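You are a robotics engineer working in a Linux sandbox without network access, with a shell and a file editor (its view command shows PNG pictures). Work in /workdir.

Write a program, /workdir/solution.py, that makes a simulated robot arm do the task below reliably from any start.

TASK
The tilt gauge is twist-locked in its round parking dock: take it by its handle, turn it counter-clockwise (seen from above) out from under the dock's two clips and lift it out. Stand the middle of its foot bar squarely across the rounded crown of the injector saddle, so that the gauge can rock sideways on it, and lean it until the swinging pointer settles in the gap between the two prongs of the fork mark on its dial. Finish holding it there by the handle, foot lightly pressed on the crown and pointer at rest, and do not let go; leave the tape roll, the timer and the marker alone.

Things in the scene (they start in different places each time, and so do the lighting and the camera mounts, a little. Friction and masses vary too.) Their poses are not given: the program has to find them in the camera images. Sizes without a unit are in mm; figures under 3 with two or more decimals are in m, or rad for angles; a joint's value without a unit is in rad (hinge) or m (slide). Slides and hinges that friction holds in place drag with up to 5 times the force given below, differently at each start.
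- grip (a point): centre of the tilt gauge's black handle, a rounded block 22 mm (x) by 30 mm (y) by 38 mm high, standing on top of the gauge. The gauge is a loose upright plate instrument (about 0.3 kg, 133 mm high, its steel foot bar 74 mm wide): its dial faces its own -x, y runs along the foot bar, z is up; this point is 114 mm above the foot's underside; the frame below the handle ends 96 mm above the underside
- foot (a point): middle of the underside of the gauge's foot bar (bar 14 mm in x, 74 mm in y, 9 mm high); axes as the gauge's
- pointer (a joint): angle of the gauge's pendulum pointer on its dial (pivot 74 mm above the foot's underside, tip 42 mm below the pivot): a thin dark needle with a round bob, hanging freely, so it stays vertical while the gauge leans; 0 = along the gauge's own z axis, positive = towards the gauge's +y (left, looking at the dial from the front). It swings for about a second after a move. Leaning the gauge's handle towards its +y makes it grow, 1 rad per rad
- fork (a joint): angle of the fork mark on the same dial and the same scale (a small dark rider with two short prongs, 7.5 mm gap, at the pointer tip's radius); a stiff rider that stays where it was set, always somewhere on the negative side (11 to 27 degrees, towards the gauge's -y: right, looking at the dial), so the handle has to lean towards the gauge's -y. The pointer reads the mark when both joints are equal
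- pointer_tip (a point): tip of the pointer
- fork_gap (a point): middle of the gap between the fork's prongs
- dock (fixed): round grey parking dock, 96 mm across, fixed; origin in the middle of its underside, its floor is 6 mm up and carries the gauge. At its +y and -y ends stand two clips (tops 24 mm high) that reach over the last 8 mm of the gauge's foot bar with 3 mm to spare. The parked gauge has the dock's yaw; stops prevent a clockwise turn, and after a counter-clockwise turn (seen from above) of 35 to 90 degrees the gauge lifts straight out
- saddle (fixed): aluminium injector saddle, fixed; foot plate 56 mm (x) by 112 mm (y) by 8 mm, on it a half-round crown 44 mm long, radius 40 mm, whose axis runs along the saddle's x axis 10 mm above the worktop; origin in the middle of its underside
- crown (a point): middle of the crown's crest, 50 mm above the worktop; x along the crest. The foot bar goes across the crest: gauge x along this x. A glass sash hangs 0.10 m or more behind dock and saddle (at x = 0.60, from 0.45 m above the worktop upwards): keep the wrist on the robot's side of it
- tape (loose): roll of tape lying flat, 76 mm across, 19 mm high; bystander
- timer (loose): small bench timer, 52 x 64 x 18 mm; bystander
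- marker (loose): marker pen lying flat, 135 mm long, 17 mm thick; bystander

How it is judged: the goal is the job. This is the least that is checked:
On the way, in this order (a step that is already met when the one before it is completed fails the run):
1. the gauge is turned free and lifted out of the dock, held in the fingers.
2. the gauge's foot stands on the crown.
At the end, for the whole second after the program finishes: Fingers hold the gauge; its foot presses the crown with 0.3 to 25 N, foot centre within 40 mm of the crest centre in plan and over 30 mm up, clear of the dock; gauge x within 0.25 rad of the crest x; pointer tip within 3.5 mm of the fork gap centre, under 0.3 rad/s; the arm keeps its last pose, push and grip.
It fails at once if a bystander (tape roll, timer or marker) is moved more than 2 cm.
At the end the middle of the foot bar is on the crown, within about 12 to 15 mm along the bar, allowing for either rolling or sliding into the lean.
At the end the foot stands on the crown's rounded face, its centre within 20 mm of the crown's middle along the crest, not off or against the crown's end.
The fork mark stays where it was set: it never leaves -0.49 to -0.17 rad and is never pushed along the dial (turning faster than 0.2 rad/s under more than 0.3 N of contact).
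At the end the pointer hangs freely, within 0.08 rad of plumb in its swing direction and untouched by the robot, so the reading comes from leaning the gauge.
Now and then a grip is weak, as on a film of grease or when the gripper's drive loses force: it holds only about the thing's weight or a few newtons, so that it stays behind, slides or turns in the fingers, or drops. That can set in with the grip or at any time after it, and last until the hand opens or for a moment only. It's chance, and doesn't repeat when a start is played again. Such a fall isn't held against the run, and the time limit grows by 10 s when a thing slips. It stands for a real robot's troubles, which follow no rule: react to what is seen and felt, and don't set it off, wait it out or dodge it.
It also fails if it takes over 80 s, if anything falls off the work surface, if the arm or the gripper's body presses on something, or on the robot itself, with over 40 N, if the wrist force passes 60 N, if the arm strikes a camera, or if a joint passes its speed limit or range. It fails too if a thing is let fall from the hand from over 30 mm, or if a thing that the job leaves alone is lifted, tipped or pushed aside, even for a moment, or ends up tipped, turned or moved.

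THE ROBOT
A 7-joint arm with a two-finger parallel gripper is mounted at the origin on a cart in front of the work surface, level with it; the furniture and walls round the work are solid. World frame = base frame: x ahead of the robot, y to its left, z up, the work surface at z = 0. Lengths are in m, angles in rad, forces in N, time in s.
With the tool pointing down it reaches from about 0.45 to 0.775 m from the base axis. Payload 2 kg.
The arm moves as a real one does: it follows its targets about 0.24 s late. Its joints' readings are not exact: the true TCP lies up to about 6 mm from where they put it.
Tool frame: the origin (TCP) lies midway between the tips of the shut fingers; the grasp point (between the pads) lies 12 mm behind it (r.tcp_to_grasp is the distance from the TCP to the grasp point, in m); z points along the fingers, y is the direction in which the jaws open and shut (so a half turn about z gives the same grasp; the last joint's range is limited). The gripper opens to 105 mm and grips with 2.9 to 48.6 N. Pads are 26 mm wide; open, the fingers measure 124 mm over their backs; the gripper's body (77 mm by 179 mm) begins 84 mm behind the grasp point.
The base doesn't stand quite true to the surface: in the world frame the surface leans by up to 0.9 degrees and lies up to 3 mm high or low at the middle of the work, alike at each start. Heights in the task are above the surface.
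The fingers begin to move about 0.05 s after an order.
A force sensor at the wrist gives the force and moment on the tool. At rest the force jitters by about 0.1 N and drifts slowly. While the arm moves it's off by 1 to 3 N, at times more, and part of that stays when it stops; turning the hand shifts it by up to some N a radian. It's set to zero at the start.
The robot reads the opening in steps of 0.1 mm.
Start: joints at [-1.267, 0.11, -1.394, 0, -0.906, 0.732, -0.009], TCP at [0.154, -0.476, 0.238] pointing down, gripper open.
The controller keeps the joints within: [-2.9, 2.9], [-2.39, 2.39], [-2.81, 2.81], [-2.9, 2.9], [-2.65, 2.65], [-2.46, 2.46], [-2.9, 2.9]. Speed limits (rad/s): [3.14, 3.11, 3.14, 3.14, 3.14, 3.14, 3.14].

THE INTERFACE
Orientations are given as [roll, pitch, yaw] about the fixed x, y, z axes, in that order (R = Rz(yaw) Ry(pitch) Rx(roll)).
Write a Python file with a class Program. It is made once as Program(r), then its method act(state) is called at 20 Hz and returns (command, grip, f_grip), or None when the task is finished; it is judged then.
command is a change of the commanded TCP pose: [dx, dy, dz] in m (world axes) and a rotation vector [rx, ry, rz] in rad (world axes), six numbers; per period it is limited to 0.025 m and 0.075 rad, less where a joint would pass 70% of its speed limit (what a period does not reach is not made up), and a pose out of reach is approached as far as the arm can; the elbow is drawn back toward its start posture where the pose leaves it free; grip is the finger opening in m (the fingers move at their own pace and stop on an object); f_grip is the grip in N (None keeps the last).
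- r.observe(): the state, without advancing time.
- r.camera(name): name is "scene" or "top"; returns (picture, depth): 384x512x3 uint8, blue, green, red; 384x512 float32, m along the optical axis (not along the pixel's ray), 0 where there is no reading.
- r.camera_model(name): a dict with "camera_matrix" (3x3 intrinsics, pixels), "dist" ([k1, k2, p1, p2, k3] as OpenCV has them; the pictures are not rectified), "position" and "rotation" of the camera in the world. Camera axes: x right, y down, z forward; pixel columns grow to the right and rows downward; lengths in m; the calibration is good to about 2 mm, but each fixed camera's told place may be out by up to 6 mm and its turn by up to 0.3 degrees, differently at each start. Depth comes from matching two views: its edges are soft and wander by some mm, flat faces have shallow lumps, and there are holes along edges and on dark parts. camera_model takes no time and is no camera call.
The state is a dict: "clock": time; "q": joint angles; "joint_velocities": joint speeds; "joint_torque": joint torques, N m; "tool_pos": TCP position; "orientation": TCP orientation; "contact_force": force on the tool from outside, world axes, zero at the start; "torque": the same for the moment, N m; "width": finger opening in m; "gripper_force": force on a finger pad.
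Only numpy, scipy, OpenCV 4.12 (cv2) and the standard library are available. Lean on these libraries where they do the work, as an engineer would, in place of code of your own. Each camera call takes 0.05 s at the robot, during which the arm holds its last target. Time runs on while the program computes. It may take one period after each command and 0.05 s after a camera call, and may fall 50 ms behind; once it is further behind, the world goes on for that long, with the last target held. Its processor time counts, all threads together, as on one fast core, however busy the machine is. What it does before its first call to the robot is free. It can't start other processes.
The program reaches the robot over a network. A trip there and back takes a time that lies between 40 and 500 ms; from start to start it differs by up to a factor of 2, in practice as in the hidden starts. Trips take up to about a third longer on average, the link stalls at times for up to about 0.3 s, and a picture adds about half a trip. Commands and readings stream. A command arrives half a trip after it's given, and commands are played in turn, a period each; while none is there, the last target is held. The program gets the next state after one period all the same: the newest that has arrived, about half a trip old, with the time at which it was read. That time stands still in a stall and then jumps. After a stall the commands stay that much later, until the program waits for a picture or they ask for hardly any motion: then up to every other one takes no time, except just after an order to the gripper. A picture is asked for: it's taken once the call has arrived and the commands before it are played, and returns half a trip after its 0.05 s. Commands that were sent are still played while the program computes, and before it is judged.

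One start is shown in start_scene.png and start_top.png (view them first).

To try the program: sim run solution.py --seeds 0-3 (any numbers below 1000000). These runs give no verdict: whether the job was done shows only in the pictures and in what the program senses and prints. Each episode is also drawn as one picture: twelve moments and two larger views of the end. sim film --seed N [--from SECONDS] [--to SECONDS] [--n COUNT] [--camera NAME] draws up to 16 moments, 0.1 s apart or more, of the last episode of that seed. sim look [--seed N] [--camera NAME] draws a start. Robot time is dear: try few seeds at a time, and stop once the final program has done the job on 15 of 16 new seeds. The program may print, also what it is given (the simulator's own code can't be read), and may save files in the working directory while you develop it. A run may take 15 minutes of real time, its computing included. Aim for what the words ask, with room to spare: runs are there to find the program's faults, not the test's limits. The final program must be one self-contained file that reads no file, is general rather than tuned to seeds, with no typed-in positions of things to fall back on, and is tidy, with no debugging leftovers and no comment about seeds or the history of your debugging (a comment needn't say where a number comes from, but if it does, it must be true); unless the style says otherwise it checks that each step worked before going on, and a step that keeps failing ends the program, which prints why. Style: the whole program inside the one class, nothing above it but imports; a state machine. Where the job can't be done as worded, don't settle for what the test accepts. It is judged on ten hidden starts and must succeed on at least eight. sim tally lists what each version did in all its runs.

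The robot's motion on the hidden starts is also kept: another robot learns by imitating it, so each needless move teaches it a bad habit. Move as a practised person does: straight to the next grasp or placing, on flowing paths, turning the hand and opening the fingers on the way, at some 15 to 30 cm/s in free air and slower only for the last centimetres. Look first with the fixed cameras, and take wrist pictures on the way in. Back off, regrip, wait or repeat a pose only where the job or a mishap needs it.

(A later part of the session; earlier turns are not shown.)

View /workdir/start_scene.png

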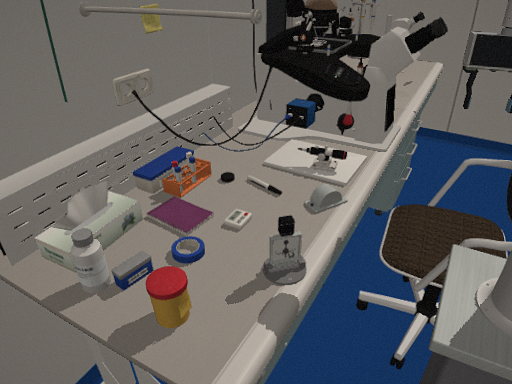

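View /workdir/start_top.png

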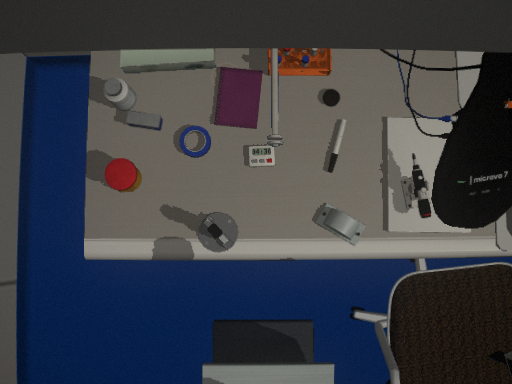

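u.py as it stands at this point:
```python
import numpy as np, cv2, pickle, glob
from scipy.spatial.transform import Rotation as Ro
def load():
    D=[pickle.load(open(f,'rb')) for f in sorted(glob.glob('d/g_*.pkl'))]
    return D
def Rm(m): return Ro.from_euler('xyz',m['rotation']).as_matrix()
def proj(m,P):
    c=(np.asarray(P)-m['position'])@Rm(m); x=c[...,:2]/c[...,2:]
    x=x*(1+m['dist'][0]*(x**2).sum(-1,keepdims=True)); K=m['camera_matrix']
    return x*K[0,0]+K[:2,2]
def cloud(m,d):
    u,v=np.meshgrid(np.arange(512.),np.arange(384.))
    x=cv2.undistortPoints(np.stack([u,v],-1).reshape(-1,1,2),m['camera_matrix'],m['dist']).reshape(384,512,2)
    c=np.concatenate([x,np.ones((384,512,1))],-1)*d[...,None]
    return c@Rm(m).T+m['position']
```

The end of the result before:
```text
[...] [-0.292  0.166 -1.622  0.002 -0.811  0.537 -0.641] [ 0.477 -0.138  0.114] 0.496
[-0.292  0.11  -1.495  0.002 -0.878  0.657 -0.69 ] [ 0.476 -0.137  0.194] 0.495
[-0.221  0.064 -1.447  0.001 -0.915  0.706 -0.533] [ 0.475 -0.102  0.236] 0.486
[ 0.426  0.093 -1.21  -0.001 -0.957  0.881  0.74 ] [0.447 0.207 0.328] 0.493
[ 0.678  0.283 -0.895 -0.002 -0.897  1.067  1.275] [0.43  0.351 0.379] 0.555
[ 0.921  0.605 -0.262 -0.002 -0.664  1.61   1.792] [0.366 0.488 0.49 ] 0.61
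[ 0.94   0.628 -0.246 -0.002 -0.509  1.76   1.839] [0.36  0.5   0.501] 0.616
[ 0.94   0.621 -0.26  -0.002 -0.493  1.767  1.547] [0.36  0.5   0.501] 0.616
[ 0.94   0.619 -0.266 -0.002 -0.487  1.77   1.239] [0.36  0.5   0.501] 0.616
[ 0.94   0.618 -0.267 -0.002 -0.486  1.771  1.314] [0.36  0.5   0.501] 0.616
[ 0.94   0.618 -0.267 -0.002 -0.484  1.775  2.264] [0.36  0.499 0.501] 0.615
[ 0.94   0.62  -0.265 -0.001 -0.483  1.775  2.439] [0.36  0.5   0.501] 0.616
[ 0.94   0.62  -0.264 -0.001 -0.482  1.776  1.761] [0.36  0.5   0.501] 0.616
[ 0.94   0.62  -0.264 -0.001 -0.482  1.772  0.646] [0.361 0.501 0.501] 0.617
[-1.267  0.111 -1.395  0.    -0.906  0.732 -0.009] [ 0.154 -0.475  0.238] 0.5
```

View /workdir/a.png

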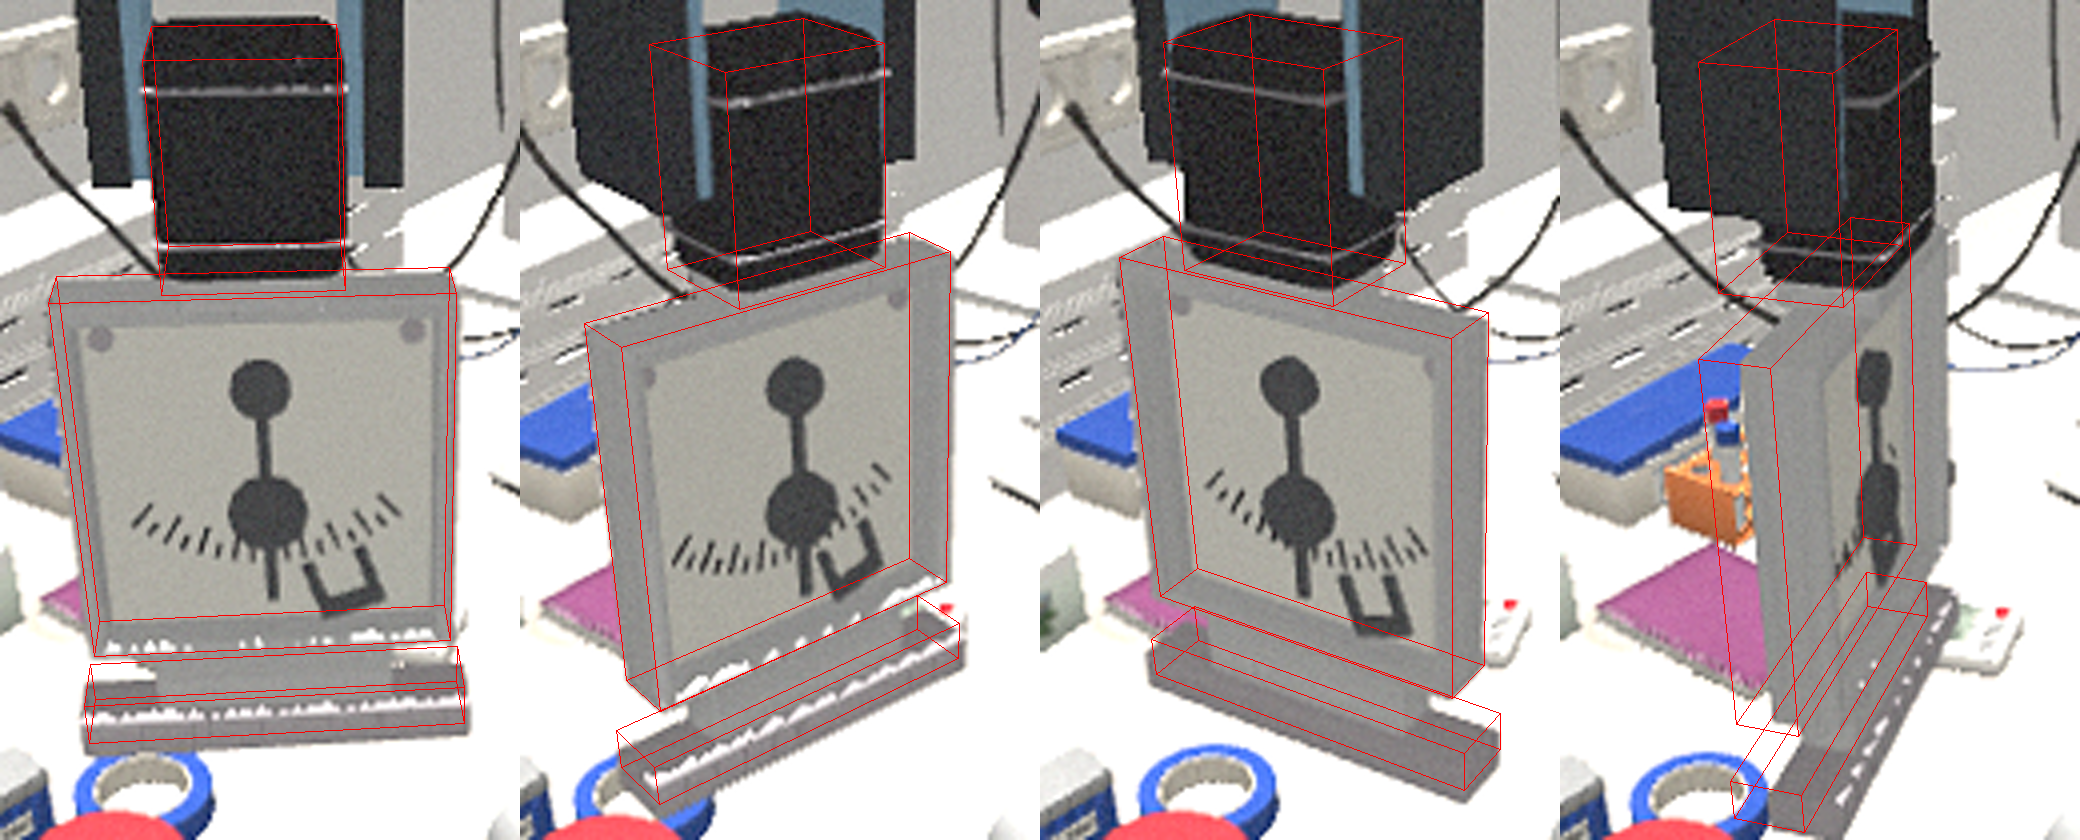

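```bash
cd /workdir; cat > p_head.py <<'E'
from types import SimpleNamespace

import cv2
import numpy as np
from scipy import ndimage
from scipy.interpolate import BSpline
from scipy.optimize import least_squares, minimize
from scipy.spatial.transform import Rotation


class Program:
E
cat > p_vis.py <<'E'
    # ------------------------------------------------------------------ poses

    @staticmethod
    def pose(xyz=(0, 0, 0), roll=0.0, pitch=0.0, yaw=0.0):
        T = np.eye(4)
        T[:3, :3] = Rotation.from_euler("xyz", [roll, pitch, yaw]).as_matrix()
        T[:3, 3] = xyz
        return T

    @staticmethod
    def to_world(T, points):
        return np.asarray(points) @ T[:3, :3].T + T[:3, 3]

    @staticmethod
    def to_local(T, points):
        return (np.asarray(points) - T[:3, 3]) @ T[:3, :3]

    @staticmethod
    def yaw_of(T):
        """Heading of a frame, taken from its y axis so that pitch does not matter."""
        return np.arctan2(-T[0, 1], T[1, 1])

    @staticmethod
    def wrap(angle):
        return (angle + np.pi) % (2 * np.pi) - np.pi

    # ---------------------------------------------------------------- cameras

    def make_camera(self, name):
        model = self.r.camera_model(name)
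        K, dist = np.asarray(model["camera_matrix"]), np.asarray(model["dist"])
        pixels = np.stack(np.meshgrid(np.arange(512.0), np.arange(384.0)), -1)
        xy = cv2.undistortPoints(pixels.reshape(-1, 1, 2), K, dist).reshape(384, 512, 2)
        return SimpleNamespace(name=name, K=K, dist=dist, rays=np.dstack([xy, np.ones((384, 512))]),
                               T=self.pose(model["position"], *model["rotation"]), grey=None, depth=None)

    def shoot(self, cam):
        picture, depth = self.r.camera(cam.name)
        cam.grey = cv2.cvtColor(picture.astype(np.float32), cv2.COLOR_BGR2GRAY)
        cam.depth = np.where(depth > 0, depth, np.nan)

    def cloud(self, cam, step=1):
        """World point of each pixel, NaN where there is no depth."""
        return self.to_world(cam.T, (cam.rays[::step, ::step] * cam.depth[::step, ::step, None]).reshape(-1, 3))

    def project(self, cam, points):
        local = self.to_local(cam.T, points)
        x, y = local[..., 0] / local[..., 2], local[..., 1] / local[..., 2]
        k1, k2, p1, p2, k3 = cam.dist
        r2 = x * x + y * y
        gain = 1 + r2 * (k1 + r2 * (k2 + r2 * k3)) + 2 * (p1 * y + p2 * x)
        return np.stack([x * gain + p2 * r2, y * gain + p1 * r2], -1) * np.diag(cam.K)[:2] + cam.K[:2, 2]

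    @staticmethod
    def sample(cam, pixels):
        return ndimage.map_coordinates(cam.grey, [pixels[..., 1], pixels[..., 0]], order=1, mode="nearest")

    def fit_worktop(self, cam):
        """The worktop as this camera sees it: z = a x + b y + c."""
        P = self.cloud(cam, 3)
        P = P[(P[:, 0] > 0.45) & (P[:, 0] < 0.72) & (abs(P[:, 1]) < 0.3) & (abs(P[:, 2]) < 0.025)]
        A = np.c_[P[:, :2], np.ones(len(P))]
        keep = abs(P[:, 2] - np.median(P[:, 2])) < 0.008
        for _ in range(4):
            plane = np.linalg.lstsq(A[keep], P[keep, 2], rcond=None)[0]
            error = P[:, 2] - A @ plane
            keep = abs(error) < 2.5 * error[keep].std()
        return plane

    def level_cameras(self):
        """Correct both cameras' tilt and height so that they agree on the worktop."""
        cams = (self.scene, self.top)
        planes = [self.fit_worktop(cam) for cam in cams]
        self.worktop = np.mean(planes, axis=0)
        middle = np.array([0.5, 0.0, 1.0])
        for cam, plane in zip(cams, planes):
            slope = self.worktop - plane
            cam.T = (self.pose([*middle[:2], self.worktop @ middle], slope[1], -slope[0])
                     @ self.pose([*-middle[:2], -plane @ middle]) @ cam.T)

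    def height(self, points):
        return points[..., 2] - points[..., :2] @ self.worktop[:2] - self.worktop[2]

    def upright(self, xy, yaw, height=0.0):
        """Frame standing square on the worktop, or at a height above it."""
        a, b, c = self.worktop
        return self.pose([*xy, a * xy[0] + b * xy[1] + c], b, -a) @ self.pose([0, 0, height], yaw=yaw)

    def work_points(self, cam, low, high):
        """Points between two heights in front of the robot, on its side of the sash."""
        P = self.cloud(cam)
        h = self.height(P)
        return P[(h > low) & (h < high) & (P[:, 0] > 0.3) & (P[:, 0] < self.SASH_X) & (abs(P[:, 1]) < 0.4)]

    @staticmethod
    def clusters(points, least, cell=0.005):
        """Groups of at least `least` points that hang together in plan, largest first."""
        if not len(points):
            return []
        index = ((points[:, :2] - points[:, :2].min(0)) / cell).astype(int)
        grid = np.zeros(index.max(0) + 1, int)
        np.add.at(grid, tuple(index.T), 1)
        labels = ndimage.label(grid > 1, np.ones((3, 3)))[0][tuple(index.T)]
        sizes = np.bincount(labels)
        return [points[labels == k] for k in np.argsort(-sizes) if k and sizes[k] >= least]

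    @staticmethod
    def footprint(points):
        """Centre, heading of the short side, and (short, long) size of a group in plan."""
        spread, axes = np.linalg.eigh(np.cov(points[:, :2].T))
        short = axes[:, 0] * np.copysign(1, axes[0, 0])
        return points[:, :2].mean(0), np.arctan2(short[1], short[0]), np.sqrt(12 * abs(spread))

    # ----------------------------------------------------------------- saddle

    def find_saddle(self):
        """Rough saddle frame from the top camera's depth, or None."""
        best, best_misfit = None, 0.02
        for group in self.clusters(self.work_points(self.top, 0.025, 0.16), 200):
            xy, yaw, size = self.footprint(group)
            misfit = np.linalg.norm([*(size - [0.044, 0.07]), np.percentile(self.height(group), 95) - self.CREST])
            if misfit < best_misfit:
                best, best_misfit = self.upright(xy, yaw), misfit
        return best

    def saddle_edges(self, eye):
        """Polylines of the saddle's edges visible from `eye`, all in the saddle's frame."""
        radius, axis = self.CROWN_RADIUS, self.CREST - self.CROWN_RADIUS
        corners = np.array([[1, 1, 0], [1, -1, 0], [-1, -1, 0], [-1, 1, 0]]) * [0.028, 0.056, 0]
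        lines = []
        for a, b in zip(corners, np.roll(corners, 1, axis=0)):
            side = np.linspace(a, b, int(np.linalg.norm(b - a) / 0.004))
            lines.append(side + [0, 0, 0.008])
            if eye @ (a + b) > 0.25 * eye[2] * np.linalg.norm(a + b):
                lines.append(side)
        turn = np.linspace(0, np.pi, 30)
        for x in (-0.022, 0.022):
            lines.append(np.c_[np.full(30, x), radius * np.cos(turn), axis + radius * np.sin(turn)])
        start, end = np.vstack([line[:-1] for line in lines]), np.vstack([line[1:] for line in lines])
        sight = start[:, None] + np.linspace(0.004, 0.08, 20)[:, None] * eye / np.linalg.norm(eye)
        hidden = (abs(sight[..., 0]) < 0.021) & (np.hypot(sight[..., 1], sight[..., 2] - axis) < radius)
        return np.stack([start, end])[:, ~hidden.any(1)]

    def refine_saddle(self, cam, guess):
        """Lay the saddle's outline on the edges of the picture."""
        edges = self.saddle_edges(self.to_local(guess, cam.T[:3, 3]))
        start, end = self.project(cam, self.to_world(guess, edges))
        across = (end - start)[:, ::-1] * [1, -1]
        across *= 0.7 / np.linalg.norm(across, axis=1, keepdims=True)
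        points = edges.mean(0)

        def moved(q):
            return guess @ self.pose([q[0] * 1e-3, q[1] * 1e-3, 0], yaw=q[2] * 0.02)

        pixels = self.project(cam, self.to_world(guess, points))
        slopes = np.array([self.project(cam, self.to_world(moved(q), points)) - pixels for q in np.eye(3)])

        def cost(q):
            at = pixels + np.tensordot(q, slopes, 1)
            return -np.sqrt(4 + abs(self.sample(cam, at + across) - self.sample(cam, at - across))).mean(-1)

        grid = np.mgrid[-6:7:2, -6:7:2, -6:7:2].reshape(3, -1).T
        q = grid[np.argmin(cost(grid))]
        options = dict(initial_simplex=q + np.eye(4, 3), xatol=0.1, fatol=0.01)
        return moved(minimize(cost, q, method="Nelder-Mead", options=options).x)

    # ------------------------------------------------------------------ gauge

    def find_standing_gauge(self):
        """Dial reading of an upright gauge that shows its dial to the scene camera, or None."""
        for group in self.clusters(self.work_points(self.scene, 0.058, 0.088), 50):
            xy = np.median(group[:, :2], axis=0)
            guess = self.upright(xy, self.bearing(xy), self.DOCK_FLOOR)
            face = self.fit_face(guess)
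            if face is None or face[2, 2] < 0.95:
                continue
            middle = self.to_world(face, self.FACE_MIDDLE)
            reading = self.read_dial(self.upright(middle[:2], self.yaw_of(face), self.DOCK_FLOOR))
            face = self.fit_face(reading.gauge) if reading else None
            if face is not None:
                square = self.upright(xy, self.yaw_of(face))
                return self.read_dial(self.with_face_at(square, face))
        return None

    def bearing(self, xy):
        """The gauge yaw at which its dial would face the scene camera from `xy`."""
        return np.arctan2(xy[1] - self.scene.T[1, 3], xy[0] - self.scene.T[0, 3])

    def with_face_at(self, gauge, other):
        """`gauge` shifted so that the middle of its dial lies where that of `other` does."""
        return self.pose(self.to_world(other, self.FACE_MIDDLE) - self.to_world(gauge, self.FACE_MIDDLE)) @ gauge

    def fit_face(self, gauge):
        """Move a gauge frame so that its dial lies in the plane seen in the scene depth, or None."""
        P = self.cloud(self.scene)
        P = P[(abs(P[:, 0] - gauge[0, 3]) < 0.1) & (abs(P[:, 1] - gauge[1, 3]) < 0.1)]
        for slab in (0.025, 0.012, 0.006):
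            local = self.to_local(gauge, P) - self.FACE_MIDDLE
            local = local[(abs(local) < [slab, 0.02, 0.022]).all(1)]
            if len(local) < 40:
                return None
            A = np.c_[np.ones(len(local)), local[:, 1:]]
            offset, by_y, by_z = np.linalg.lstsq(A, local[:, 0], rcond=None)[0]
            turn = self.pose(self.FACE_MIDDLE + [offset, 0, 0], pitch=np.arctan(by_z), yaw=-np.arctan(by_y))
            gauge = gauge @ turn @ self.pose(-self.FACE_MIDDLE)
        return gauge

    def handle_from_top(self, guess):
        """Centre of the black handle near `guess`, where the top camera's ray meets that height."""
        offsets = np.mgrid[-40:41, -40:41, 0:1].transpose(1, 2, 3, 0)[:, :, 0] * 1e-3
        patch = self.sample(self.top, self.project(self.top, guess + offsets))
        smooth = ndimage.gaussian_filter(patch, 4) + 255 * (np.linalg.norm(offsets, axis=-1) > 0.025)
        core = np.unravel_index(np.argmin(smooth), patch.shape)
        near = np.linalg.norm(offsets - offsets[core], axis=-1) < 0.024
        dark = ndimage.binary_fill_holes(near & (patch < 1.5 * smooth[core] + 6))
        dark = ndimage.binary_opening(dark, iterations=4)
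        return guess + offsets[dark].mean(0) if dark.sum() > 300 else guess

    # The dial's dark parts as signed distances, in mm; yz is measured from the pivot.

    @staticmethod
    def across_along(yz, angle):
        c, s = np.cos(angle), np.sin(angle)
        return yz[..., 0] * c + yz[..., 1] * s, yz[..., 0] * s - yz[..., 1] * c

    @staticmethod
    def band(x, low, high, blur):
        return 0.5 * (np.tanh((x - low) / blur) - np.tanh((x - high) / blur))

    def pointer_ink(self, yz, angle, blur):
        a, b = self.across_along(yz, angle)
        hub = self.band(np.hypot(a, b), -5.5, 5.5, blur)
        bob = self.band(np.hypot(a, b - 24.2), -7.4, 7.4, blur)
        return np.maximum(hub + bob, self.band(a, -1.2, 1.2, blur) * self.band(b, 0, 42, blur))

    def fork_ink(self, yz, angle, blur):
        a, b = self.across_along(yz, angle)
        prongs = self.band(abs(a), 3.7, 6.2, blur) * self.band(b, 37.5, 46, blur)
        return prongs + self.band(a, -6.2, 6.2, blur) * self.band(b, 46, 50, blur)

    def scale_ink(self, yz, blur):
        radius = np.linalg.norm(yz, axis=-1)
        arc = 35 * np.arctan2(yz[..., 0], -yz[..., 1])
        ticks = self.band(radius, 31, 37, blur) + self.band(radius, 34, 37, blur)
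        return 0.18 * ticks * self.band(arc, -26, 26, blur)

    def centre_on_pointer(self, gauge):
        """Shift a gauge frame within its dial's plane until its pointer lies on the one seen."""
        reach = 24
        z, y = np.mgrid[11 + reach:-41 - reach:-1, 18 + reach:-19 - reach:-1]
        points = self.to_world(gauge, self.PIVOT + np.dstack([0 * y, y, z]) * 1e-3)
        patch = self.sample(self.scene, self.project(self.scene, points))
        yz = np.dstack([y, z])[reach:-reach, reach:-reach]
        angles = self.plumb(gauge) + np.array([-0.15, 0, 0.15])
        scores = np.array([cv2.matchTemplate(patch, -self.pointer_ink(yz, angle, 1.8).astype(np.float32),
                                             cv2.TM_CCOEFF_NORMED) for angle in angles])
        k, row, column = np.unravel_index(np.argmax(scores), scores.shape)
        return gauge @ self.pose([0, (reach - column) * 1e-3, (reach - row) * 1e-3]), angles[k]

    @staticmethod
    def plumb(gauge):
        """Dial angle at which a free pointer comes to rest."""
        return np.arctan2(-gauge[2, 1], gauge[2, 2])

    def read_dial(self, guess):
        """Fit a drawing of the dial to the scene picture.

        Returns the gauge's frame, the pointer's and the fork's angle and the width of a pixel
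        on the dial in mm, or None if no dial is seen there.
        """
        cam = self.scene
        gauge, pointer = self.centre_on_pointer(guess)
        outline = self.PIVOT + np.array([[0, y, z] for y in (-0.033, 0.033) for z in (0.016, -0.054)])
        pixels = self.project(cam, self.to_world(gauge, outline))
        (u0, v0), (u1, v1) = pixels.min(0).astype(int), pixels.max(0).astype(int) + 2
        eye = (self.to_local(gauge, cam.T[:3, 3]) - self.PIVOT) * 1e3
        if min(u0, v0) < 0 or u1 > 512 or v1 > 384 or eye[0] > -0.1 * np.linalg.norm(eye):
            return None
        picture = cam.grey[v0:v1, u0:u1].astype(float)
        rays = cv2.resize(cam.rays[v0:v1, u0:u1], None, fx=3, fy=3) @ cam.T[:3, :3].T @ gauge[:3, :3]
        rim, on_pointer, on_fork, on_face = ((eye + rays * (x - eye[0]) / rays[..., :1])[..., 1:]
                                             for x in self.DIAL_LAYERS)
        grain = 3 * np.hypot(*(g.mean() for g in np.gradient(on_face[..., 0])))
        blur = 0.25 * grain

        def shrink(fine):
            return cv2.resize(cv2.GaussianBlur(fine, (0, 0), 0.8), picture.shape[::-1], interpolation=cv2.INTER_AREA)

        def inside(yz):
            return (abs(yz[..., 0]) < 28) & (yz[..., 1] < 12) & (yz[..., 1] > -50)

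        mask = shrink(1.0 * (inside(rim) & inside(on_face))) > 0.8
        if mask.sum() < 40:
            return None
        share = cv2.GaussianBlur(1.0 * mask, (0, 0), 2.0)[mask]
        scale = self.scale_ink(on_face, blur)

        def detail(image):
            """The image on the dial less its local mean, which takes out most of the shadows."""
            values = image[mask] - cv2.GaussianBlur(image * mask, (0, 0), 2.0)[mask] / share
            return values / (np.linalg.norm(values) + 1e-9)

        seen = detail(picture)

        def misfit(q):
            clear = (1 - self.pointer_ink(on_pointer - q[:2], q[2], blur)) * (1 - scale)
            return detail(shrink(clear * (1 - self.fork_ink(on_fork - q[:2], q[3], blur)))) - seen

        starts = [np.array([0, 0, pointer, fork]) for fork in np.linspace(*self.FORK_RANGE, 9)]
        fit = least_squares(misfit, min(starts, key=lambda q: np.linalg.norm(misfit(q))),
                            x_scale=[1, 1, 0.03, 0.03], ftol=1e-3, max_nfev=12)
        match = 1 - fit.cost
        if match < self.LEAST_MATCH:
            return None
        return SimpleNamespace(gauge=gauge @ self.pose([0, *fit.x[:2] * 1e-3]), pointer=fit.x[2], fork=fit.x[3],
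                               grain=grain, match=match)
E
cat > t1.py <<'E'
from u import *
import time
exec(open('p_head.py').read()+'''
    SASH_X=.6;CREST=.05;CROWN_RADIUS=.04;DOCK_FLOOR=.006;FACE_MIDDLE=np.array([0.,0,.056]);PIVOT=np.array([-.003,0,.074]);DIAL_LAYERS=(-3.5,0,3.4,4.6);FORK_RANGE=(-.48,-.18);LEAST_MATCH=.6
'''+open('p_vis.py').read())
np.set_printoptions(suppress=True,precision=1,linewidth=200)
class R:
    def __init__(s,d): s.d=d
    def camera(s,n): return s.d[n][0]
    def camera_model(s,n): return s.d[n+'_m']
T=[];S=[]
for i,d in enumerate(load()):
    p=Program();p.r=R(d);p.scene=p.make_camera('scene');p.top=p.make_camera('top');t0=time.process_time();p.shoot(p.scene);p.shoot(p.top)
    p.level_cameras(); g=p.find_standing_gauge()
    if g is None: print(i,'none');continue
    h=p.to_world(g.gauge,[0,0,.114]); e=p.handle_from_top(h)-h
    p.top.T=p.pose(-e)@p.top.T
    s0=p.find_saddle(); s1=p.refine_saddle(p.top,s0); s2=p.refine_saddle(p.scene,s1);t1=time.process_time()-t0
    f=p.fit_face(g.gauge)
    print(i,'yaw %.2f obl %.2f pitch %.3f h %.1f ptr %.3f fork %.3f grain %.1f match %.2f'%(p.yaw_of(g.gauge),p.yaw_of(g.gauge)-p.bearing(h),f[:3,2]@g.gauge[:3,0],p.height(g.gauge[:3,3])*1e3,g.pointer-p.plumb(g.gauge),g.fork,g.grain,g.match),e[:2]*1e3,'sad',p.to_local(s1,s0[:3,3])[:2]*1e3,p.to_local(s1,s2[:3,3])[:2]*1e3,'%.3f %.3f t %.2f'%(p.yaw_of(s0)-p.yaw_of(s1),p.yaw_of(s2)-p.yaw_of(s1),t1))
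    z,y=np.mgrid[20:-60:-1/3,35:-35:-1/3]; im=p.sample(p.scene,p.project(p.scene,p.to_world(g.gauge,p.PIVOT+np.dstack([0*y+3.4,y,z])*1e-3)))
    im=cv2.cvtColor(np.clip(im*140/np.median(im),0,255).astype('u1'),cv2.COLOR_GRAY2BGR); im[abs(p.fork_ink(np.dstack([y,z]),g.fork,.3)-.5)<.25]=(0,0,255)
    x,y=np.mgrid[20:-20:-1/2,52.5:-52.5:-1/2]; i2=p.sample(p.top,p.project(p.top,p.to_world(g.gauge,np.dstack([x,y,0*x+91])*1e-3)));i2=cv2.cvtColor(np.clip(i2*1.5,0,255).astype('u1'),cv2.COLOR_GRAY2BGR);i2[40,::2]=(0,0,255);i2[::2,[39,171]]=(0,0,255)
    T.append(np.vstack([im,i2]))
T+=[T[0]*0]*(28-len(T))
cv2.imwrite('a.png',np.vstack([np.hstack(T[i:i+7]) for i in range(0,28,7)]))
E
OMP_NUM_THREADS=1 python3 t1.py
```

View /workdir/a.png

```text
0 yaw -0.70 obl 0.56 pitch -0.062 h 6.9 ptr -0.024 fork -0.283 grain 2.9 match 0.89 [-1.6 -7.2] sad [0.2 0.4] [0.4 1.8] 0.077 0.007 t 0.17
1 yaw -0.36 obl 0.91 pitch -0.008 h 6.6 ptr 0.012 fork -0.262 grain 4.0 match 0.93 [-7.9  9.4] sad [ 0.1 -2.3] [-0.2  1.6] -0.034 0.021 t 0.16
2 yaw -1.01 obl 0.08 pitch 0.008 h 6.3 ptr -0.025 fork -0.463 grain 2.0 match 0.83 [8.9 2.9] sad [0.1 1.9] [0.3 0.8] 0.083 0.008 t 0.19
3 yaw -0.89 obl 0.20 pitch 0.004 h 5.2 ptr 0.001 fork -0.292 grain 2.0 match 0.78 [ 7.2 -4.1] sad [1.  2.8] [0.8 1.8] 0.085 0.058 t 0.17
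4 yaw -0.78 obl 0.48 pitch 0.049 h 6.4 ptr -0.014 fork -0.189 grain 2.8 match 0.93 [-6.6 -0.2] sad [ 1.  -3.6] [-2.1  0.6] 0.040 0.035 t 0.17
5 yaw -0.90 obl 0.18 pitch -0.054 h 6.2 ptr -0.012 fork -0.256 grain 2.0 match 0.91 [-3.   1.5] sad [-0.7  1.2] [2.8 3. ] 0.060 0.040 t 0.14
6 yaw -0.57 obl 0.66 pitch -0.026 h 5.7 ptr -0.001 fork -0.219 grain 3.1 match 0.90 [9.1 1.9] sad [ 0.4 -4.2] [-1.   0.9] 0.111 -0.021 t 0.18
7 yaw -0.48 obl 0.51 pitch -0.015 h 4.5 ptr 0.002 fork -0.419 grain 2.1 match 0.87 [-5.7 -0.6] sad [0.5 4.5] [0.6 0.4] 0.087 0.015 t 0.10
8 yaw -0.82 obl 0.39 pitch -0.012 h 6.6 ptr -0.008 fork -0.346 grain 2.6 match 0.94 [6.3 0.7] sad [-0.3 -3.7] [0.8 2.9] 0.033 0.008 t 0.16
9 yaw -0.72 obl 0.40 pitch -0.044 h 6.0 ptr -0.010 fork -0.202 grain 2.2 match 0.94 [-6.2 -0.4] sad [-0.6  0.7] [-1.9  1.3] 0.037 0.026 t 0.09
10 yaw -0.93 obl 0.16 pitch -0.029 h 5.6 ptr -0.014 fork -0.394 grain 2.0 match 0.91 [-4.6  0.4] sad [0.5 4. ] [-2.3 -0.1] 0.117 -0.048 t 0.17
11 yaw -0.83 obl 0.25 pitch -0.010 h 5.5 ptr -0.003 fork -0.269 grain 2.1 match 0.91 [ 2.9 -0.8] sad [1.8 1.3] [0.5 4.9] 0.066 0.022 t 0.17
12 yaw -0.82 obl 0.46 pitch 0.042 h 6.6 ptr -0.020 fork -0.412 grain 2.8 match 0.87 [1.3 3.9] sad [ 0.3 -2.6] [-0.1 -1.5] -0.034 0.021 t 0.11
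13 yaw -0.86 obl 0.38 pitch 0.056 h 7.0 ptr -0.013 fork -0.338 grain 2.5 match 0.93 [7.1 3.4] sad [ 1.6 -4.8] [-1.5  0.5] 0.079 0.016 t 0.14
14 yaw -0.48 obl 0.76 pitch 0.030 h 7.9 ptr 0.003 fork -0.261 grain 3.4 match 0.87 [0.7 3.6] sad [-0.6 -0.9] [3.2 2.9] -0.057 -0.015 t 0.15
15 yaw -0.96 obl 0.04 pitch 0.026 h 5.2 ptr -0.009 fork -0.219 grain 1.9 match 0.90 [-0.4 11.2] sad [-1.  -0.8] [-2.2  1.3] -0.012 0.034 t 0.09
16 yaw -0.80 obl 0.46 pitch -0.030 h 8.1 ptr -0.030 fork -0.271 grain 2.9 match 0.91 [ -3.8 -12.4] sad [ 0.3 -1.4] [ 0.9 -3.2] 0.074 0.016 t 0.17
17 yaw -0.77 obl 0.33 pitch 0.042 h 5.8 ptr -0.011 fork -0.191 grain 2.1 match 0.92 [-14.6  -2.4] sad [1.2 2.3] [-4.2  1.2] 0.029 0.034 t 0.16
18 yaw -0.95 obl 0.28 pitch -0.034 h 6.6 ptr -0.006 fork -0.297 grain 2.5 match 0.93 [6.1 5.1] sad [-2.2 -5.3] [-0.2 -0.6] 0.030 0.012 t 0.17
19 yaw -0.96 obl 0.28 pitch -0.010 h 5.3 ptr -0.015 fork -0.450 grain 2.6 match 0.75 [5.1 7. ] sad [-1.7 -2.4] [0.9 0.5] 0.053 -0.014 t 0.17
20 yaw -0.72 obl 0.54 pitch 0.042 h 6.9 ptr -0.019 fork -0.431 grain 3.0 match 0.92 [0.9 0.2] sad [ 0.6 -0.8] [0.9 1.6] 0.023 0.019 t 0.18
21 yaw -0.92 obl 0.13 pitch -0.043 h 4.9 ptr -0.007 fork -0.422 grain 2.0 match 0.91 [-2.  11.5] sad [0.2 0.9] [-7.2  3.8] 0.138 0.014 t 0.15
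22 yaw -0.90 obl 0.14 pitch -0.090 h 6.6 ptr -0.007 fork -0.354 grain 1.9 match 0.74 [ 5.6 -2.9] sad [-0.3  0.4] [ 1.9 -2.7] -0.058 0.026 t 0.18
23 yaw -0.57 obl 0.64 pitch 0.018 h 6.3 ptr -0.019 fork -0.379 grain 3.0 match 0.89 [ 4.9 -3.3] sad [ 2.2 -0.9] [1.1 1.3] -0.040 0.017 t 0.18
24 yaw -0.71 obl 0.53 pitch 0.011 h 7.5 ptr -0.014 fork -0.455 grain 2.8 match 0.90 [-11.3   6.4] sad [0.2 2.1] [-9.9  2.8] -0.121 0.013 t 0.18
25 yaw -0.76 obl 0.37 pitch 0.050 h 6.5 ptr -0.011 fork -0.260 grain 2.2 match 0.88 [2.6 2. ] sad [-0.2  3.7] [-1.7  1.2] -0.009 0.008 t 0.19
```

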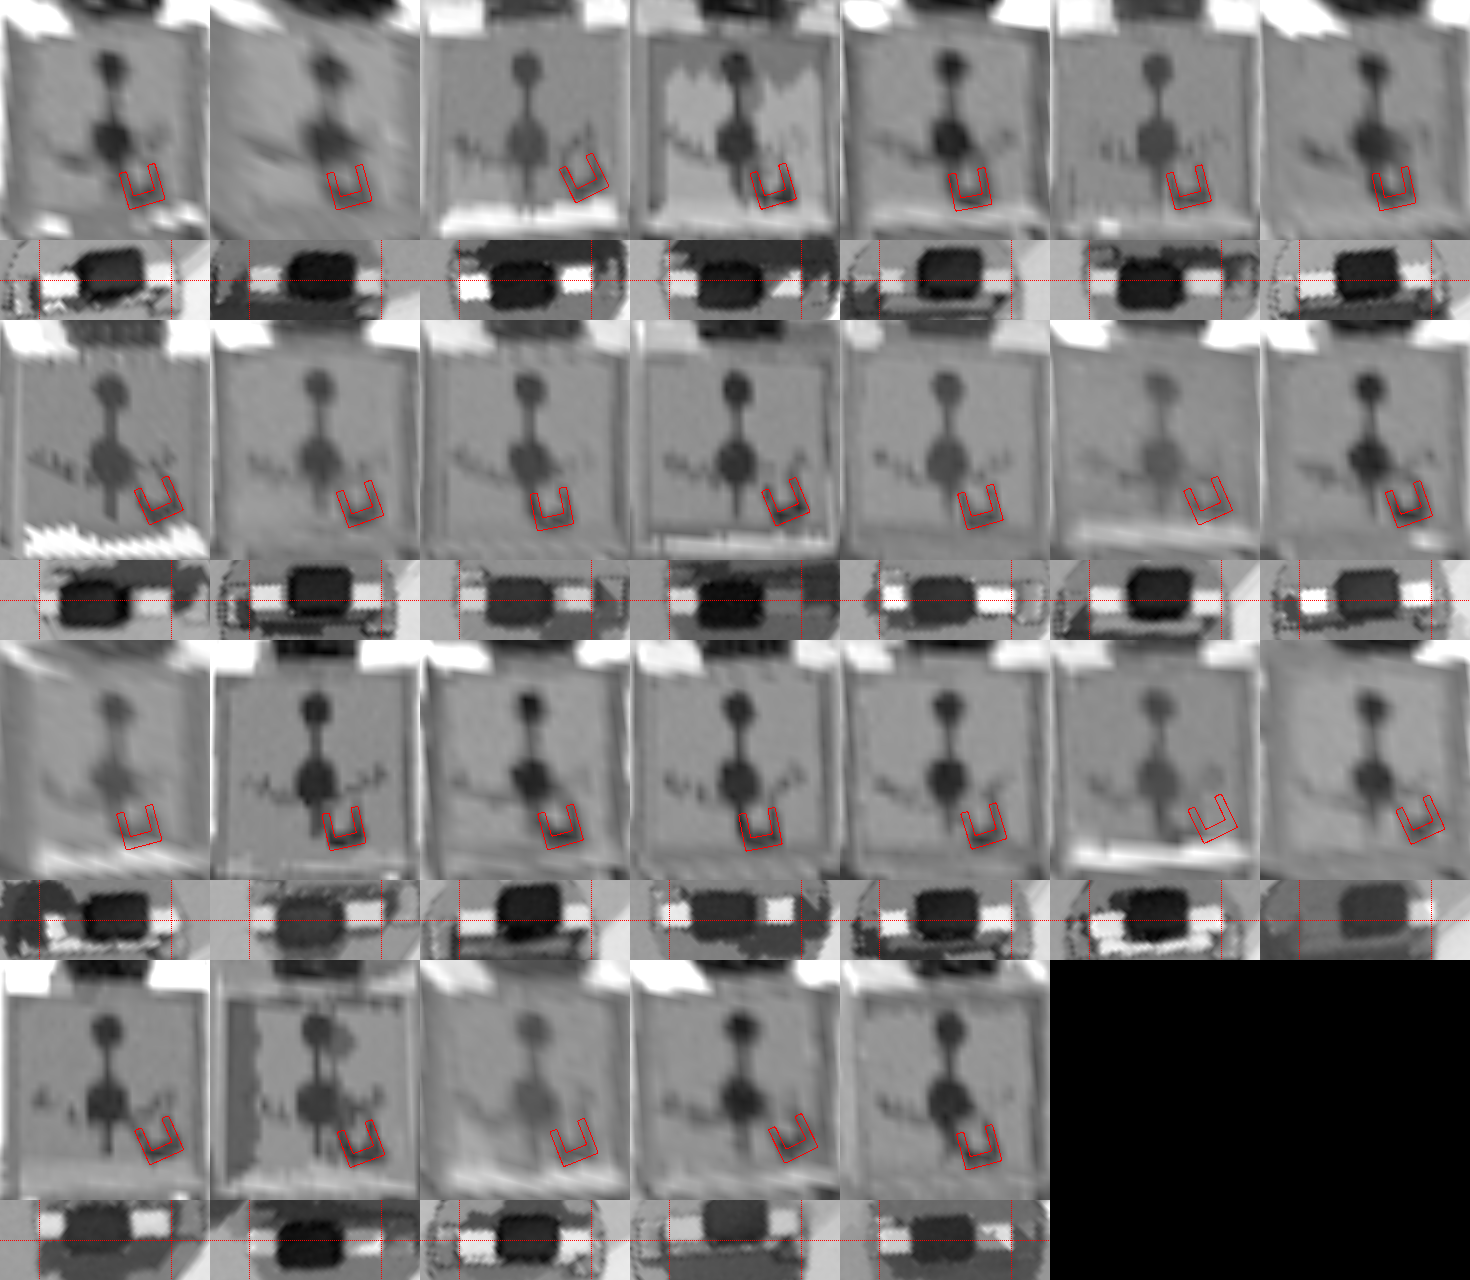

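```bash
cd /workdir; python3 - <<'E'
s=open('p_vis.py').read()
a=s.index("    def saddle_edges"); b=s.index("    # ------------------------------------------------------------------ gauge")
s=s[:a]+'''    def refine_saddle(self, cam, guess):
        radius, axis = self.CROWN_RADIUS, self.CREST - self.CROWN_RADIUS
        turn = np.linspace(0, np.pi, 30)
        arcs = [np.c_[np.full(30, x), radius * np.cos(turn), axis + radius * np.sin(turn)] for x in (-0.022, 0.022)]

        def solid(P):
            crown = (abs(P[..., 0]) < 0.0215) & (np.hypot(P[..., 1], P[..., 2] - axis) < radius - 0.0005)
            return crown | self.in_box(P, self.SADDLE_PLATE)

        return self.fit_outline(cam, guess, arcs + self.box_edges(cam, self.SADDLE_PLATE), solid, 6)

'''+s[b:]
s=s.replace('''    # ----------------------------------------------------------------- saddle
''','''    # --------------------------------------------------------------- outlines

    def box_edges(self, cam, box):
        """A box's edges as polylines; from above only those of its lid can be told apart."""
        corners = [np.where([k & 1, k & 2, k & 4], box[1], box[0]) for k in range(8)]
        pairs = [(corners[k], corners[k | bit]) for k in range(4 if cam is self.top else 0, 8)
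                 for bit in (1, 2, 4) if not k & bit]
        return [np.linspace(a, b, int(np.linalg.norm(b - a) / 0.004) + 2) for a, b in pairs]

    @staticmethod
    def in_box(points, box):
        return ((points > box[0] + 1e-4) & (points < box[1] - 1e-4)).all(-1)

    def fit_outline(self, cam, guess, lines, solid, reach):
        """Slide (by up to `reach` mm) and turn a frame until its visible lines lie on edges in the picture."""
        ends = np.stack([np.vstack([line[:-1] for line in lines]), np.vstack([line[1:] for line in lines])])
        eye = self.to_local(guess, cam.T[:3, 3])
        sight = ends.mean(0)[:, None] + np.linspace(0.003, 0.06, 15)[:, None] * eye / np.linalg.norm(eye)
        ends = ends[:, ~solid(sight).any(1)]
        start, end = self.project(cam, self.to_world(guess, ends))
        across = (end - start)[:, ::-1] * [1, -1]
        across *= 0.7 / np.linalg.norm(across, axis=1, keepdims=True)

        def moved(q):
            return guess @ self.pose([q[0] * 1e-3, q[1] * 1e-3, 0], yaw=q[2] * 0.03)

        def pixels(q):
            return self.project(cam, self.to_world(moved(q), ends.mean(0)))

        origin = pixels([0, 0, 0])
        slopes = np.array([pixels(q) - origin for q in np.eye(3)])

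        def cost(q):
            at = origin + np.tensordot(q, slopes, 1)
            return -np.sqrt(4 + abs(self.sample(cam, at + across) - self.sample(cam, at - across))).mean(-1)

        grid = np.mgrid[-reach:reach + 1:2, -reach:reach + 1:2, -6:7:2].reshape(3, -1).T
        q = grid[np.argmin(cost(grid))]
        options = dict(initial_simplex=q + np.eye(4, 3), xatol=0.1, fatol=0.01)
        return moved(minimize(cost, q, method="Nelder-Mead", options=options).x)

    # ----------------------------------------------------------------- saddle
''')
a=s.index("    def handle_from_top"); b=s.index("    # The dial's dark parts")
s=s[:a]+'''    def refine_gauge(self, cam, guess, reach):
        boxes = (self.FRAME, self.HANDLE)
        lines = [line for box in boxes for line in self.box_edges(cam, box)]
        return self.fit_outline(cam, guess, lines, lambda P: np.any([self.in_box(P, b) for b in boxes], 0), reach)

'''+s[b:]
s=s.replace("The dial's dark parts as signed distances, in mm; yz is measured from the pivot.","The dial's dark parts as soft-edged ink (0 to 1); sizes in mm, yz is measured from the pivot.")
s=s.replace('''    @staticmethod
    def plumb(gauge):
        """Dial angle at which a free pointer comes to rest."""
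        return np.arctan2(-gauge[2, 1], gauge[2, 2])''','''    def plumb(self, gauge):
        """Dial angle at which a free pointer comes to rest; the worktop is taken to be level."""
        up = np.r_[-self.worktop[:2], 1] @ gauge[:3, :3]
        return np.arctan2(-up[1], up[2])''')
open('p_vis.py','w').write(s)
s=open('t1.py').read()
s=s.replace("LEAST_MATCH=.6","LEAST_MATCH=.6;FRAME=np.array([[-6.5,-33,20],[6.5,33,91]])*1e-3;HANDLE=np.array([[-11,-15,96],[11,15,131]])*1e-3;SADDLE_PLATE=np.array([[-28,-56,0],[28,56,8]])*1e-3")
s=s.replace("e=p.handle_from_top(h)-h","gs=p.refine_gauge(p.scene,g.gauge,4);gt=p.refine_gauge(p.top,gs,18);e=gt[:3,3]-gs[:3,3];print('   dyaw depth %.3f scene %.3f'%(p.yaw_of(g.gauge)-p.yaw_of(gt),p.yaw_of(gs)-p.yaw_of(gt)),p.to_local(g.gauge,gs[:3,3])[:2]*1e3,end=' ');g=p.read_dial(p.pose(-e)@gt)")
open('t1.py','w').write(s)
E
OMP_NUM_THREADS=1 python3 t1.py
```

View /workdir/a.png

```text
   dyaw depth -0.130 scene 0.025 [-0.5  1.1] 0 yaw -0.57 obl 0.69 pitch -0.061 h 6.9 ptr -0.018 fork -0.311 grain 3.2 match 0.92 [-2.3 -7.6] sad [-0.1  1. ] [-0.6  1.1] 0.081 0.017 t 0.25
   dyaw depth 0.024 scene 0.056 [ 1.1 -1.2] 1 yaw -0.38 obl 0.89 pitch -0.013 h 5.7 ptr 0.004 fork -0.253 grain 3.9 match 0.93 [-8.7 11.3] sad [ 0.4 -1.3] [-1.7  3.9] -0.031 0.025 t 0.21
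   dyaw depth -0.067 scene -0.066 [0.4 0.1] 2 yaw -0.95 obl 0.15 pitch 0.007 h 5.5 ptr -0.010 fork -0.465 grain 2.0 match 0.85 [7.2 4.1] sad [0.2 1.7] [-1.7  1.5] 0.092 0.004 t 0.25
   dyaw depth 0.001 scene -0.116 [0.4 0.2] 3 yaw -0.89 obl 0.20 pitch 0.004 h 4.9 ptr 0.004 fork -0.292 grain 2.0 match 0.79 [ 6. -3.] sad [1.  2.9] [-0.9  1.6] 0.084 0.060 t 0.22
   dyaw depth 0.015 scene -0.150 [3.3 0.2] 4 yaw -0.80 obl 0.47 pitch 0.042 h 4.4 ptr -0.005 fork -0.187 grain 2.8 match 0.92 [-9.6  2.3] sad [ 1.  -3.8] [-6.  1.] 0.044 0.030 t 0.21
   dyaw depth 0.001 scene -0.074 [-0.2  1. ] 5 yaw -0.91 obl 0.18 pitch -0.055 h 6.4 ptr -0.003 fork -0.256 grain 2.0 match 0.91 [-4.5  0.8] sad [-0.8  1.2] [1.7 1.4] 0.060 0.042 t 0.18
   dyaw depth -0.083 scene 0.025 [-1.8  1.8] 6 yaw -0.48 obl 0.74 pitch -0.022 h 6.8 ptr 0.011 fork -0.241 grain 3.2 match 0.92 [9.7 0. ] sad [-0.3 -4.1] [-1.2 -1.2] 0.119 -0.014 t 0.20
   dyaw depth 0.002 scene -0.048 [0.2 0.1] 7 yaw -0.48 obl 0.51 pitch -0.015 h 4.3 ptr 0.003 fork -0.418 grain 2.1 match 0.88 [-6.4  0.3] sad [0.2 4. ] [-1.   0.6] 0.079 -0.000 t 0.15
   dyaw depth -0.005 scene -0.150 [-0.8  1. ] 8 yaw -0.82 obl 0.40 pitch -0.022 h 7.1 ptr -0.004 fork -0.347 grain 2.6 match 0.93 [ 6.9 -2.1] sad [-0.3 -3.8] [1.5 0. ] 0.015 0.006 t 0.21
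   dyaw depth -0.002 scene -0.170 [1.  0.1] 9 yaw -0.72 obl 0.40 pitch -0.045 h 5.0 ptr -0.004 fork -0.202 grain 2.2 match 0.94 [-6.7 -0.8] sad [-1.  1.] [-2.6  1.1] 0.018 0.006 t 0.14
   dyaw depth 0.013 scene -0.046 [0.2 0.1] 10 yaw -0.94 obl 0.14 pitch -0.031 h 5.6 ptr -0.002 fork -0.394 grain 2.0 match 0.92 [-5.3  0.4] sad [1.1 6.5] [-2.1  1.7] 0.187 0.022 t 0.21
   dyaw depth 0.034 scene -0.103 [-0.1  0.6] 11 yaw -0.87 obl 0.21 pitch -0.010 h 5.8 ptr -0.001 fork -0.266 grain 2.1 match 0.91 [ 1.6 -3.1] sad [1.2 0.8] [-1.   2.3] 0.054 0.006 t 0.22
   dyaw depth 0.012 scene -0.134 [2.  0.2] 12 yaw -0.83 obl 0.45 pitch 0.045 h 5.5 ptr -0.019 fork -0.413 grain 2.8 match 0.83 [-0.8  6.1] sad [ 0.4 -2.7] [-2.9 -0.8] -0.034 0.025 t 0.15
   dyaw depth -0.082 scene -0.223 [ 2.5 -0.1] 13 yaw -0.78 obl 0.46 pitch 0.059 h 4.9 ptr -0.001 fork -0.349 grain 2.6 match 0.95 [5.7 4.4] sad [ 1.2 -4.9] [-3.6  0.4] 0.062 0.000 t 0.19
   dyaw depth -0.056 scene 0.024 [0.9 0.2] 14 yaw -0.43 obl 0.82 pitch 0.026 h 7.1 ptr 0.004 fork -0.257 grain 3.5 match 0.91 [-3.1  2. ] sad [-0.6 -1.8] [-0.1 -0.3] -0.068 -0.012 t 0.20
   dyaw depth -0.043 scene -0.033 [-0.4  0.5] 15 yaw -0.92 obl 0.09 pitch 0.026 h 5.4 ptr -0.002 fork -0.222 grain 1.9 match 0.92 [-0.7  7.5] sad [-1.3 -3.8] [-1.2 -5.2] 0.015 0.029 t 0.14
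   dyaw depth -0.055 scene -0.155 [2.3 0.6] 16 yaw -0.74 obl 0.51 pitch -0.033 h 6.4 ptr -0.023 fork -0.277 grain 3.0 match 0.93 [ -4.9 -10.9] sad [ 0.3 -1.1] [-0.4 -2. ] 0.053 0.012 t 0.21
   dyaw depth -0.041 scene -0.219 [2. 0.] 17 yaw -0.73 obl 0.37 pitch 0.045 h 4.0 ptr -0.004 fork -0.198 grain 2.2 match 0.93 [-10.9  -0.9] sad [1.3 2.2] [-0.8  3.5] 0.026 0.031 t 0.21
   dyaw depth -0.034 scene -0.211 [ 3.8 -0.3] 18 yaw -0.92 obl 0.31 pitch -0.039 h 4.0 ptr 0.002 fork -0.301 grain 2.5 match 0.94 [3.6 8.1] sad [-2.2 -5.8] [-3.6  1.7] 0.041 0.009 t 0.21
   dyaw depth -0.030 scene -0.168 [2.3 0.4] 19 yaw -0.93 obl 0.31 pitch -0.013 h 4.6 ptr -0.007 fork -0.221 grain 2.6 match 0.81 [ 2.1 10.3] sad [-1.5 -2.8] [-2.5  2.7] 0.061 -0.017 t 0.21
   dyaw depth -0.142 scene -0.203 [0.9 1.7] 20 yaw -0.58 obl 0.68 pitch 0.036 h 5.1 ptr 0.016 fork -0.460 grain 3.3 match 0.93 [-1.7 -1.6] sad [ 0.6 -0.8] [-1.4 -0.9] 0.015 0.020 t 0.21
   dyaw depth -0.008 scene -0.074 [0.4 0.2] 21 yaw -0.91 obl 0.14 pitch -0.040 h 4.5 ptr -0.004 fork -0.421 grain 2.0 match 0.91 [3.  5.2] sad [0.6 1.2] [0.7 0.6] 0.136 0.030 t 0.20
   dyaw depth -0.008 scene -0.067 [1.4 0.5] 22 yaw -0.89 obl 0.15 pitch -0.083 h 5.2 ptr -0.003 fork -0.355 grain 1.9 match 0.74 [ 3.3 -2.1] sad [-0.5  0.4] [-0.3 -3.1] -0.060 0.022 t 0.23
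   dyaw depth -0.017 scene 0.010 [ 1.6 -0.9] 23 yaw -0.55 obl 0.65 pitch 0.013 h 5.0 ptr -0.010 fork -0.383 grain 3.0 match 0.89 [ 3.2 -0.3] sad [ 2.3 -1. ] [-0.8  3.9] -0.048 0.010 t 0.21
   dyaw depth -0.061 scene 0.058 [-0.5  1.3] 24 yaw -0.65 obl 0.59 pitch 0.009 h 7.6 ptr -0.007 fork -0.465 grain 2.9 match 0.93 [-5.   2.7] sad [3.1 2.3] [0.9 0.8] -0.117 0.005 t 0.21
   dyaw depth -0.036 scene 0.016 [ 1.9 -0. ] 25 yaw -0.73 obl 0.41 pitch 0.045 h 4.7 ptr -0.006 fork -0.266 grain 2.2 match 0.89 [1.5 2.5] sad [0.1 3.1] [-2.6  1.1] -0.022 0.004 t 0.22
```

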